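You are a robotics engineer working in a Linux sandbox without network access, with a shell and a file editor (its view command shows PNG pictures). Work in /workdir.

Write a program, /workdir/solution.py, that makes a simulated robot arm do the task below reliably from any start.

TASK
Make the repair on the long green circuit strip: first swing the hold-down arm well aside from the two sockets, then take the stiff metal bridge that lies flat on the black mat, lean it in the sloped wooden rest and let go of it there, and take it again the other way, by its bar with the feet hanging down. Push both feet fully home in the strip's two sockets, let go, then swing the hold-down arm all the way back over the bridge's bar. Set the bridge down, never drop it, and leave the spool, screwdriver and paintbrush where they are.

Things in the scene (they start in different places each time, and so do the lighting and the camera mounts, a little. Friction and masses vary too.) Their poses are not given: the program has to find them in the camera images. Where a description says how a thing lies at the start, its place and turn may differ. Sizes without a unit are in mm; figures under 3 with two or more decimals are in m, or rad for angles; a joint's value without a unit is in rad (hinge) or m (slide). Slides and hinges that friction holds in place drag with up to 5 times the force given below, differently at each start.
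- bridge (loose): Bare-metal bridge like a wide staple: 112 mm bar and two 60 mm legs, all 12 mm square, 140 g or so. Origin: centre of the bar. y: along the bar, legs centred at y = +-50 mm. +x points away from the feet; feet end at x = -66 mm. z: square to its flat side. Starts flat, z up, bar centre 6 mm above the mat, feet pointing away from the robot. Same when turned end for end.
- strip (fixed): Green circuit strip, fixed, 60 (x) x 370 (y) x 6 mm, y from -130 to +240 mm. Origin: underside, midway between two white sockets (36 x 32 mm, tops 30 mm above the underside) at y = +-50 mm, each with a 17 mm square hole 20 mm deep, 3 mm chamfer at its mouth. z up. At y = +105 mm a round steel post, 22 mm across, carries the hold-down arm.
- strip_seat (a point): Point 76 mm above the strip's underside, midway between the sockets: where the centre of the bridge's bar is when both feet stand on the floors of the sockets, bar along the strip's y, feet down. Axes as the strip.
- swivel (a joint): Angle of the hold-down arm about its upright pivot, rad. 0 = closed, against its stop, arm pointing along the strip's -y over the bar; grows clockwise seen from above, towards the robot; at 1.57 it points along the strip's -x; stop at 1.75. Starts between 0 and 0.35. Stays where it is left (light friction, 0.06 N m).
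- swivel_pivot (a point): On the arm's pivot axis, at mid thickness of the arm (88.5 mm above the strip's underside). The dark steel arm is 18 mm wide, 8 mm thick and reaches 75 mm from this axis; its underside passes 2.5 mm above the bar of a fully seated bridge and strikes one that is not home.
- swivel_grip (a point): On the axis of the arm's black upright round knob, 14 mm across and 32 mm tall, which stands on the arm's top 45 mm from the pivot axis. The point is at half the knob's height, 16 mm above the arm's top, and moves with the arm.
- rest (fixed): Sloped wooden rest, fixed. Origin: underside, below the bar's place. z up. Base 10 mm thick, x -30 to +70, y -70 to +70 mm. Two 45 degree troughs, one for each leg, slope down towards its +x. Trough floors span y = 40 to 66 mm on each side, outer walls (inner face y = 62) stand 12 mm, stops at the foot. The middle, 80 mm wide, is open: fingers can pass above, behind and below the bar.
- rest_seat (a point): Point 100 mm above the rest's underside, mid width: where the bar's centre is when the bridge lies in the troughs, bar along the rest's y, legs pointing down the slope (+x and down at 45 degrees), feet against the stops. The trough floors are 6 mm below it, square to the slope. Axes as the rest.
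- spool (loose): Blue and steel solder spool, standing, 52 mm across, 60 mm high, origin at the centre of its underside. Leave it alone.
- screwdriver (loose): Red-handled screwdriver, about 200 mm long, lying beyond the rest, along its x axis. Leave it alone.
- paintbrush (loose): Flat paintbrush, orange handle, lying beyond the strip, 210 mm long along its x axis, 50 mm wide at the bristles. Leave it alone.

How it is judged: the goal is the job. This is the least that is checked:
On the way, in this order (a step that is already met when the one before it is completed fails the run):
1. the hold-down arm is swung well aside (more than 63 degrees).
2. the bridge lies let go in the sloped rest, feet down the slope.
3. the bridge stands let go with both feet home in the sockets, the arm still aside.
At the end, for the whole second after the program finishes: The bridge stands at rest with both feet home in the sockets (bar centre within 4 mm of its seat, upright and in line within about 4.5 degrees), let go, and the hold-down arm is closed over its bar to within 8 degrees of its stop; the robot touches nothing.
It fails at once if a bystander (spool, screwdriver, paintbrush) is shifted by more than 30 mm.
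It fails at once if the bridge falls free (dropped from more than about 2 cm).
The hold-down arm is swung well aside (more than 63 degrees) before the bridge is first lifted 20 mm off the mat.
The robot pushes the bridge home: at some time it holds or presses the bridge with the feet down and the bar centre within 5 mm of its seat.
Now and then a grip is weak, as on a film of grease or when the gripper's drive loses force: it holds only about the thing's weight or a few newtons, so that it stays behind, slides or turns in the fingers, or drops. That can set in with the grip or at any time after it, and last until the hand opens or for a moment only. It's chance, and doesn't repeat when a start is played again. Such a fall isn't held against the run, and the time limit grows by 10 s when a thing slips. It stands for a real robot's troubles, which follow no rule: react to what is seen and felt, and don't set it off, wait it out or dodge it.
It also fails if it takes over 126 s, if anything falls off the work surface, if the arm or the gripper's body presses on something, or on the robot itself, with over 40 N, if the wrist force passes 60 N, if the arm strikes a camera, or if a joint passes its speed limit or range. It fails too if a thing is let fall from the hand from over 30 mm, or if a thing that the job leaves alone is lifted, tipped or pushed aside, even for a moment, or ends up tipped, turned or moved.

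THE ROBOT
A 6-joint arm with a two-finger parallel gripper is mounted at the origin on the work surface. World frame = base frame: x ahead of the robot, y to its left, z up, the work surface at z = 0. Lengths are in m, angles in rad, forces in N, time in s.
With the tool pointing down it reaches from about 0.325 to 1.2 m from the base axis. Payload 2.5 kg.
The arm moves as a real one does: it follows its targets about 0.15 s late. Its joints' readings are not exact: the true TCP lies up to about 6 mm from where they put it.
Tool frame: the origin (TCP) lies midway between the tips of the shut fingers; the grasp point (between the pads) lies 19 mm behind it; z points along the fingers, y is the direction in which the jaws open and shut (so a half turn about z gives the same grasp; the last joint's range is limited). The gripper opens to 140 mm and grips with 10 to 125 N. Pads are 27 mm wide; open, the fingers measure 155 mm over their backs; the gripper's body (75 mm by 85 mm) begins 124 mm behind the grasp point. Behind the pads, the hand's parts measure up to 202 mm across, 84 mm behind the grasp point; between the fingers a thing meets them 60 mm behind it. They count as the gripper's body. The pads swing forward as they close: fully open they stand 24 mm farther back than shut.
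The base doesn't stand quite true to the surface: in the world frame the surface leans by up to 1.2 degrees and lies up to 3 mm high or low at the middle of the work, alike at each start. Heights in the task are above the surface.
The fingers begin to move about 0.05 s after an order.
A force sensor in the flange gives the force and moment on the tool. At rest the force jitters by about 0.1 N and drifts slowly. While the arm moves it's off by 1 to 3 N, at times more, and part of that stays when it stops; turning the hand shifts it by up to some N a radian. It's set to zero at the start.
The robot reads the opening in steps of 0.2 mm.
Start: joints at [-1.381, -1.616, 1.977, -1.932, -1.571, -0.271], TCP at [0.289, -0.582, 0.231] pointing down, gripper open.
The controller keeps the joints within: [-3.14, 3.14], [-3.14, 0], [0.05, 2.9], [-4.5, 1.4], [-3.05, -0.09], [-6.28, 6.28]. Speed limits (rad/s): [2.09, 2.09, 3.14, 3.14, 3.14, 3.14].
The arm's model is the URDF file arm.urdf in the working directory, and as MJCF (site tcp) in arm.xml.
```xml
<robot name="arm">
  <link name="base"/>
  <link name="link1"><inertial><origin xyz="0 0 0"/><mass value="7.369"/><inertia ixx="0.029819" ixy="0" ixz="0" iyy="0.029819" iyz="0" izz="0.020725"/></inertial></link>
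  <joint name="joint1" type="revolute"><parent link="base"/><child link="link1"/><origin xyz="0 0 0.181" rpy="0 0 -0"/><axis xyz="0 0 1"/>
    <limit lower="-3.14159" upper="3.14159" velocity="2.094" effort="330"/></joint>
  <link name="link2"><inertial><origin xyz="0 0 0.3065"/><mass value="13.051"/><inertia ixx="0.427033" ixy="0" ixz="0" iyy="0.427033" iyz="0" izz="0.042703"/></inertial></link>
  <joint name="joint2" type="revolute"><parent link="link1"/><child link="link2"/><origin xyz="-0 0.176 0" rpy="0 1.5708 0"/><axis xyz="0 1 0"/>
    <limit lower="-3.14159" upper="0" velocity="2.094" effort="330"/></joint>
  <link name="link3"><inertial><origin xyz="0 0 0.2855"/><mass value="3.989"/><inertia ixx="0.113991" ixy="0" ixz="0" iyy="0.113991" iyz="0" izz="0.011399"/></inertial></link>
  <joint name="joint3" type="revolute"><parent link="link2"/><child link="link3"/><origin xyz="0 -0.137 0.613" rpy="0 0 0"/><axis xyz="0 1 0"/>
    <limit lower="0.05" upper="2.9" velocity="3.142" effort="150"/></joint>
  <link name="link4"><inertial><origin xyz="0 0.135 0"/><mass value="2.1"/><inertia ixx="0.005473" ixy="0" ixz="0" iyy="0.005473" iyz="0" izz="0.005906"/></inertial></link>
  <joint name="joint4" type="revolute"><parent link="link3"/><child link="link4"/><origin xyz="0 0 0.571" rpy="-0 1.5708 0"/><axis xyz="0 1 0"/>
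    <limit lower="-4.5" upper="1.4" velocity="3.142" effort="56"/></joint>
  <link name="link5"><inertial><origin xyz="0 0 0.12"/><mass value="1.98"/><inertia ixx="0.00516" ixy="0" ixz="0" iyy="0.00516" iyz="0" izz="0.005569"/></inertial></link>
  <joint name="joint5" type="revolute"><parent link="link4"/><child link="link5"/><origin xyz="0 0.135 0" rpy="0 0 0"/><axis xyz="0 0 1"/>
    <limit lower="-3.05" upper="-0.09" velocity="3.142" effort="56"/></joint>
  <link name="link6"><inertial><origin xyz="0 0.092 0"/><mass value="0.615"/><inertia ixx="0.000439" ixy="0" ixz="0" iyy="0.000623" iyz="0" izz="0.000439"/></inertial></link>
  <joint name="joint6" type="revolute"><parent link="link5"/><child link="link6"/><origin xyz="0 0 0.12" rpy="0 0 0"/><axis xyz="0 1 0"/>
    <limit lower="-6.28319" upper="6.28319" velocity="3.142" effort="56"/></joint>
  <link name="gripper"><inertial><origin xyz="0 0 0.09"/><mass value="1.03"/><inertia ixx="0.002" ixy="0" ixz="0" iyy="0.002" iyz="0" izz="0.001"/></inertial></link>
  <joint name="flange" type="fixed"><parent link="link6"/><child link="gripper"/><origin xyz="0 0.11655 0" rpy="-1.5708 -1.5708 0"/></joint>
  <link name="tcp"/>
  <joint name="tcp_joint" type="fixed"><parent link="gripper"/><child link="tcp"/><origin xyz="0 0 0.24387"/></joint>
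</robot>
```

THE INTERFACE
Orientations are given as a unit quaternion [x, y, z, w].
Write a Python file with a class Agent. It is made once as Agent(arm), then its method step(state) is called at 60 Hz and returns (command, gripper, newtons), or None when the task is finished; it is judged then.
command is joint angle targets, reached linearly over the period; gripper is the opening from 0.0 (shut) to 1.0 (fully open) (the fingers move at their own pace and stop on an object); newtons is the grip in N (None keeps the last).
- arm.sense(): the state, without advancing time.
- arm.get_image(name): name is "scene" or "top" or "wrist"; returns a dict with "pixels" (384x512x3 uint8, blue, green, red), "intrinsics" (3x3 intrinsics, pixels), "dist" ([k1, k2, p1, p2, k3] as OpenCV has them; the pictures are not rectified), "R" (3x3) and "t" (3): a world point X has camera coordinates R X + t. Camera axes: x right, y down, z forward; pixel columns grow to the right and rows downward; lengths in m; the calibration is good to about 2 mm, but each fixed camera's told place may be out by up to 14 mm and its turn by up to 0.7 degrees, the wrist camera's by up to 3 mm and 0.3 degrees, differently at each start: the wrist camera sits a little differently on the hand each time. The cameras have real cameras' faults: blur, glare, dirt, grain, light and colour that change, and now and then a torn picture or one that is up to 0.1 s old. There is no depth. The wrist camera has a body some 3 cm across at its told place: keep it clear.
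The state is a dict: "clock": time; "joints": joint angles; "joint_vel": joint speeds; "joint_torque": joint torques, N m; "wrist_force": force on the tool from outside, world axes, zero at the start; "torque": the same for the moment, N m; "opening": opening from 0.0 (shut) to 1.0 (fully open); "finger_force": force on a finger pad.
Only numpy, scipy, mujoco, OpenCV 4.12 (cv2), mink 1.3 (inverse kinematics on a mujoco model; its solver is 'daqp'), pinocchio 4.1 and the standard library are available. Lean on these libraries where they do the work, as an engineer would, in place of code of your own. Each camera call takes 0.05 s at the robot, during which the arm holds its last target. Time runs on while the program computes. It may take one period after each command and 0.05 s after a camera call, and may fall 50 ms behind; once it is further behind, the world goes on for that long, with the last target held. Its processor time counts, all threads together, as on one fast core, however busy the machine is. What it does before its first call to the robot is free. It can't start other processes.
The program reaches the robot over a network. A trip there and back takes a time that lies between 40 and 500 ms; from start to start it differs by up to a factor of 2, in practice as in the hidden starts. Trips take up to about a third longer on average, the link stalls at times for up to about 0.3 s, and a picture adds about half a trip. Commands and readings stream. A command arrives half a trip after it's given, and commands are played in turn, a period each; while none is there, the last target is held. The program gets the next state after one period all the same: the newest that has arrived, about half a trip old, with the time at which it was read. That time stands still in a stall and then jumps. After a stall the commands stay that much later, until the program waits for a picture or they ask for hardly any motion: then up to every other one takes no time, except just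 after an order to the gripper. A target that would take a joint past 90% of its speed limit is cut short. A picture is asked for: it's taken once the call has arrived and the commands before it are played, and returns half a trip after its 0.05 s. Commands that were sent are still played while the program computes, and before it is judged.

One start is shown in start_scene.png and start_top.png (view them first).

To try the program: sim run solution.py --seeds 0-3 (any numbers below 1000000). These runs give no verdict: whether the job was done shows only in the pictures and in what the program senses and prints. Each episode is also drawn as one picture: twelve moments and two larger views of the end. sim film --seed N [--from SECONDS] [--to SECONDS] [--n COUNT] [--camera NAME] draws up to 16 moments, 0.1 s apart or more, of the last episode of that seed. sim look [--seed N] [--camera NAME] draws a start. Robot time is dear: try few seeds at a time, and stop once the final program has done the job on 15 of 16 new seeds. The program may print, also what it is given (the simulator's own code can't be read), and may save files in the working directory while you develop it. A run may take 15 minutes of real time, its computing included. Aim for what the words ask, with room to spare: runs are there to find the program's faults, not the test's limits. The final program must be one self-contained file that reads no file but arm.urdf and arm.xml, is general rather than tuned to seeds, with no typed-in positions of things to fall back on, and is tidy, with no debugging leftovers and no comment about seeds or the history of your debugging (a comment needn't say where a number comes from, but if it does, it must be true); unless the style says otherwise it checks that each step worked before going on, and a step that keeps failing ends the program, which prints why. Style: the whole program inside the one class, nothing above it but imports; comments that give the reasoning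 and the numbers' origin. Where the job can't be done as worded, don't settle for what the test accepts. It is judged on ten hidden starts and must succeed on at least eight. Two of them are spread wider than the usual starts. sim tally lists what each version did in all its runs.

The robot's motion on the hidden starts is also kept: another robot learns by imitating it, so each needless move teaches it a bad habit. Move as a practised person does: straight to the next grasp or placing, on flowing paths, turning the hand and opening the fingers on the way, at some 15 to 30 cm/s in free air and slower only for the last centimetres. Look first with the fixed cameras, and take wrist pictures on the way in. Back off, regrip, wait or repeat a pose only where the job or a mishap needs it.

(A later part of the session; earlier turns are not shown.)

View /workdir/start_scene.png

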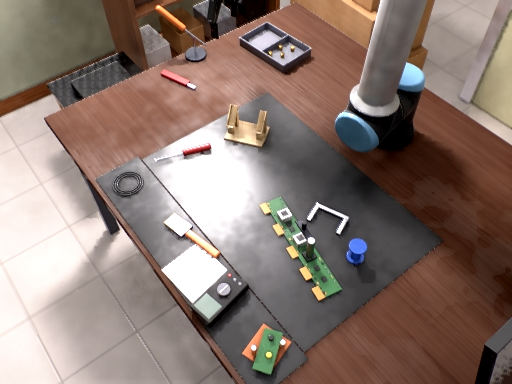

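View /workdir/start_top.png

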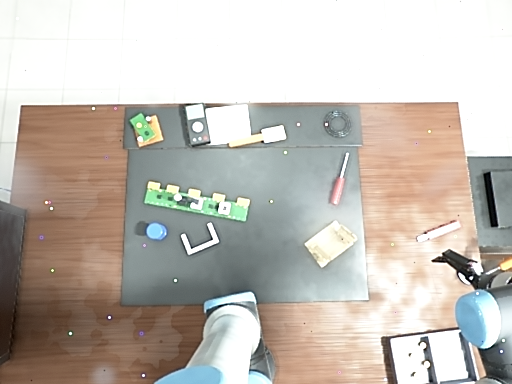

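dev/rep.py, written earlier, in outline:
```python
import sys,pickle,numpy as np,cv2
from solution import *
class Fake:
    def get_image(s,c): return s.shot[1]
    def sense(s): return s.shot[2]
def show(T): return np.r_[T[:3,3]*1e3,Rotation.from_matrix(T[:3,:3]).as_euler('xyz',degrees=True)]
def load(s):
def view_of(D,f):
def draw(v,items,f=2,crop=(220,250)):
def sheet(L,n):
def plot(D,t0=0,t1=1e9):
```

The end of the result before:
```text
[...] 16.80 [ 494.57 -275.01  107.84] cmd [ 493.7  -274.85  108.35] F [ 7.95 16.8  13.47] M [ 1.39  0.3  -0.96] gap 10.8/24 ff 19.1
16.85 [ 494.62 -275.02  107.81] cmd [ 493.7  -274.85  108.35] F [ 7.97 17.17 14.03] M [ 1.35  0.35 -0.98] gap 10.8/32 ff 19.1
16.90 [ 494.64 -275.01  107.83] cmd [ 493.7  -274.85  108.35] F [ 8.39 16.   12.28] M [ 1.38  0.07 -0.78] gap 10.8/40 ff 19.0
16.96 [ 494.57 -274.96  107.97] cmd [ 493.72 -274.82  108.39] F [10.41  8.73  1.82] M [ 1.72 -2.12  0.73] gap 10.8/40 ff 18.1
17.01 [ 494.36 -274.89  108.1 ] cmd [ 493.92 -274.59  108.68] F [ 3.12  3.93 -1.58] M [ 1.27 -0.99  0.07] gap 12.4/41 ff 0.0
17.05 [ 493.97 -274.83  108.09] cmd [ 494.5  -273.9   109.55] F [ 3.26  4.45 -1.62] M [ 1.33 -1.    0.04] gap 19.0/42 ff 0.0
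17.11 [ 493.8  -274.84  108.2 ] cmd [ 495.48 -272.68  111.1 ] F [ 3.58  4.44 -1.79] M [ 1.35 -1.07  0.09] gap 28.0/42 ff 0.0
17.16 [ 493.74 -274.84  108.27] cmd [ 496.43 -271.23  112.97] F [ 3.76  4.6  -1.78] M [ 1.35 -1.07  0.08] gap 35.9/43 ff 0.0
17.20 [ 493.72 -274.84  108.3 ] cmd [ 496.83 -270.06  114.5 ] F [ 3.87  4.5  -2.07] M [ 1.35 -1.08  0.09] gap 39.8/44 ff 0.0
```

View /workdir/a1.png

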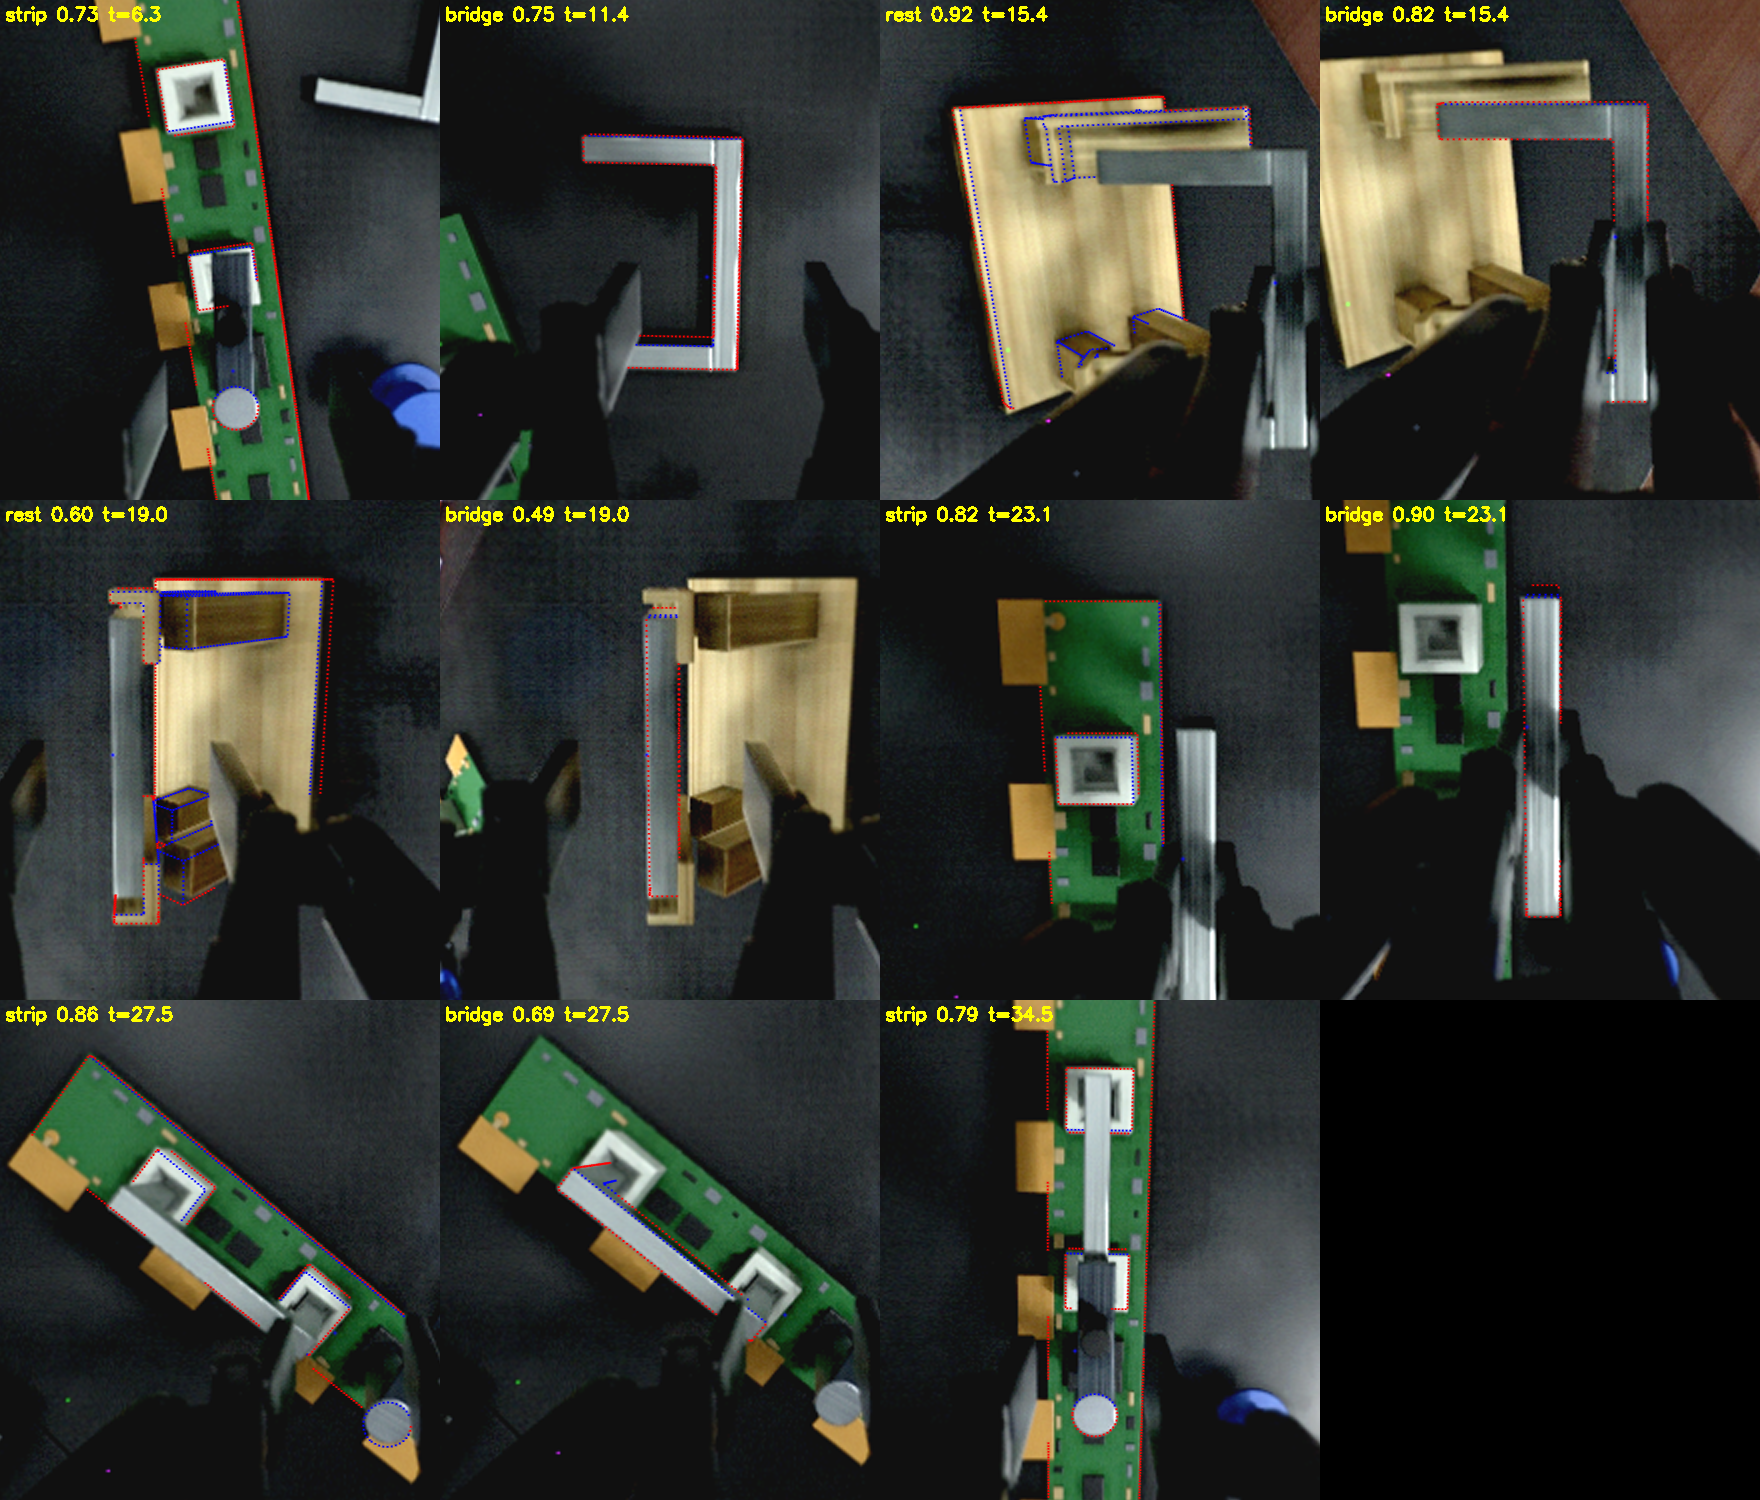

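```bash
cd /workdir; cat > dev/one.py <<'E'
import sys; sys.path.insert(0,'/workdir/dev')
from rep import *
D=load(3); f=D['fits'][1]; v=view_of(D,f)
good=D['fits'][-1]['T']
L=[draw(v,[('strip',T)],4,(150,300)) for T in (f['T'],good)]
e=np.zeros((384*4,512*4,3),np.uint8)
for p,w in zip(v.spot,v.weight): cv2.circle(e,tuple((p*4).astype(int)),1,(int(255*w),)*3,-1)
L.append(e[:1200,180*4:330*4])
print(show(A.fit(v,'strip',good,.001,0,A.ON_SURFACE)[0]),A.fit(v,'strip',good,.001,0,A.ON_SURFACE)[1],f['q'])
cv2.imwrite('a.png',np.hstack(L))
E
python dev/one.py
```

View /workdir/a.png

```text
[691.6 -30.    3.7  -0.1   0.8   1.8] 0.7737556561085973 0.6787330316742082
```

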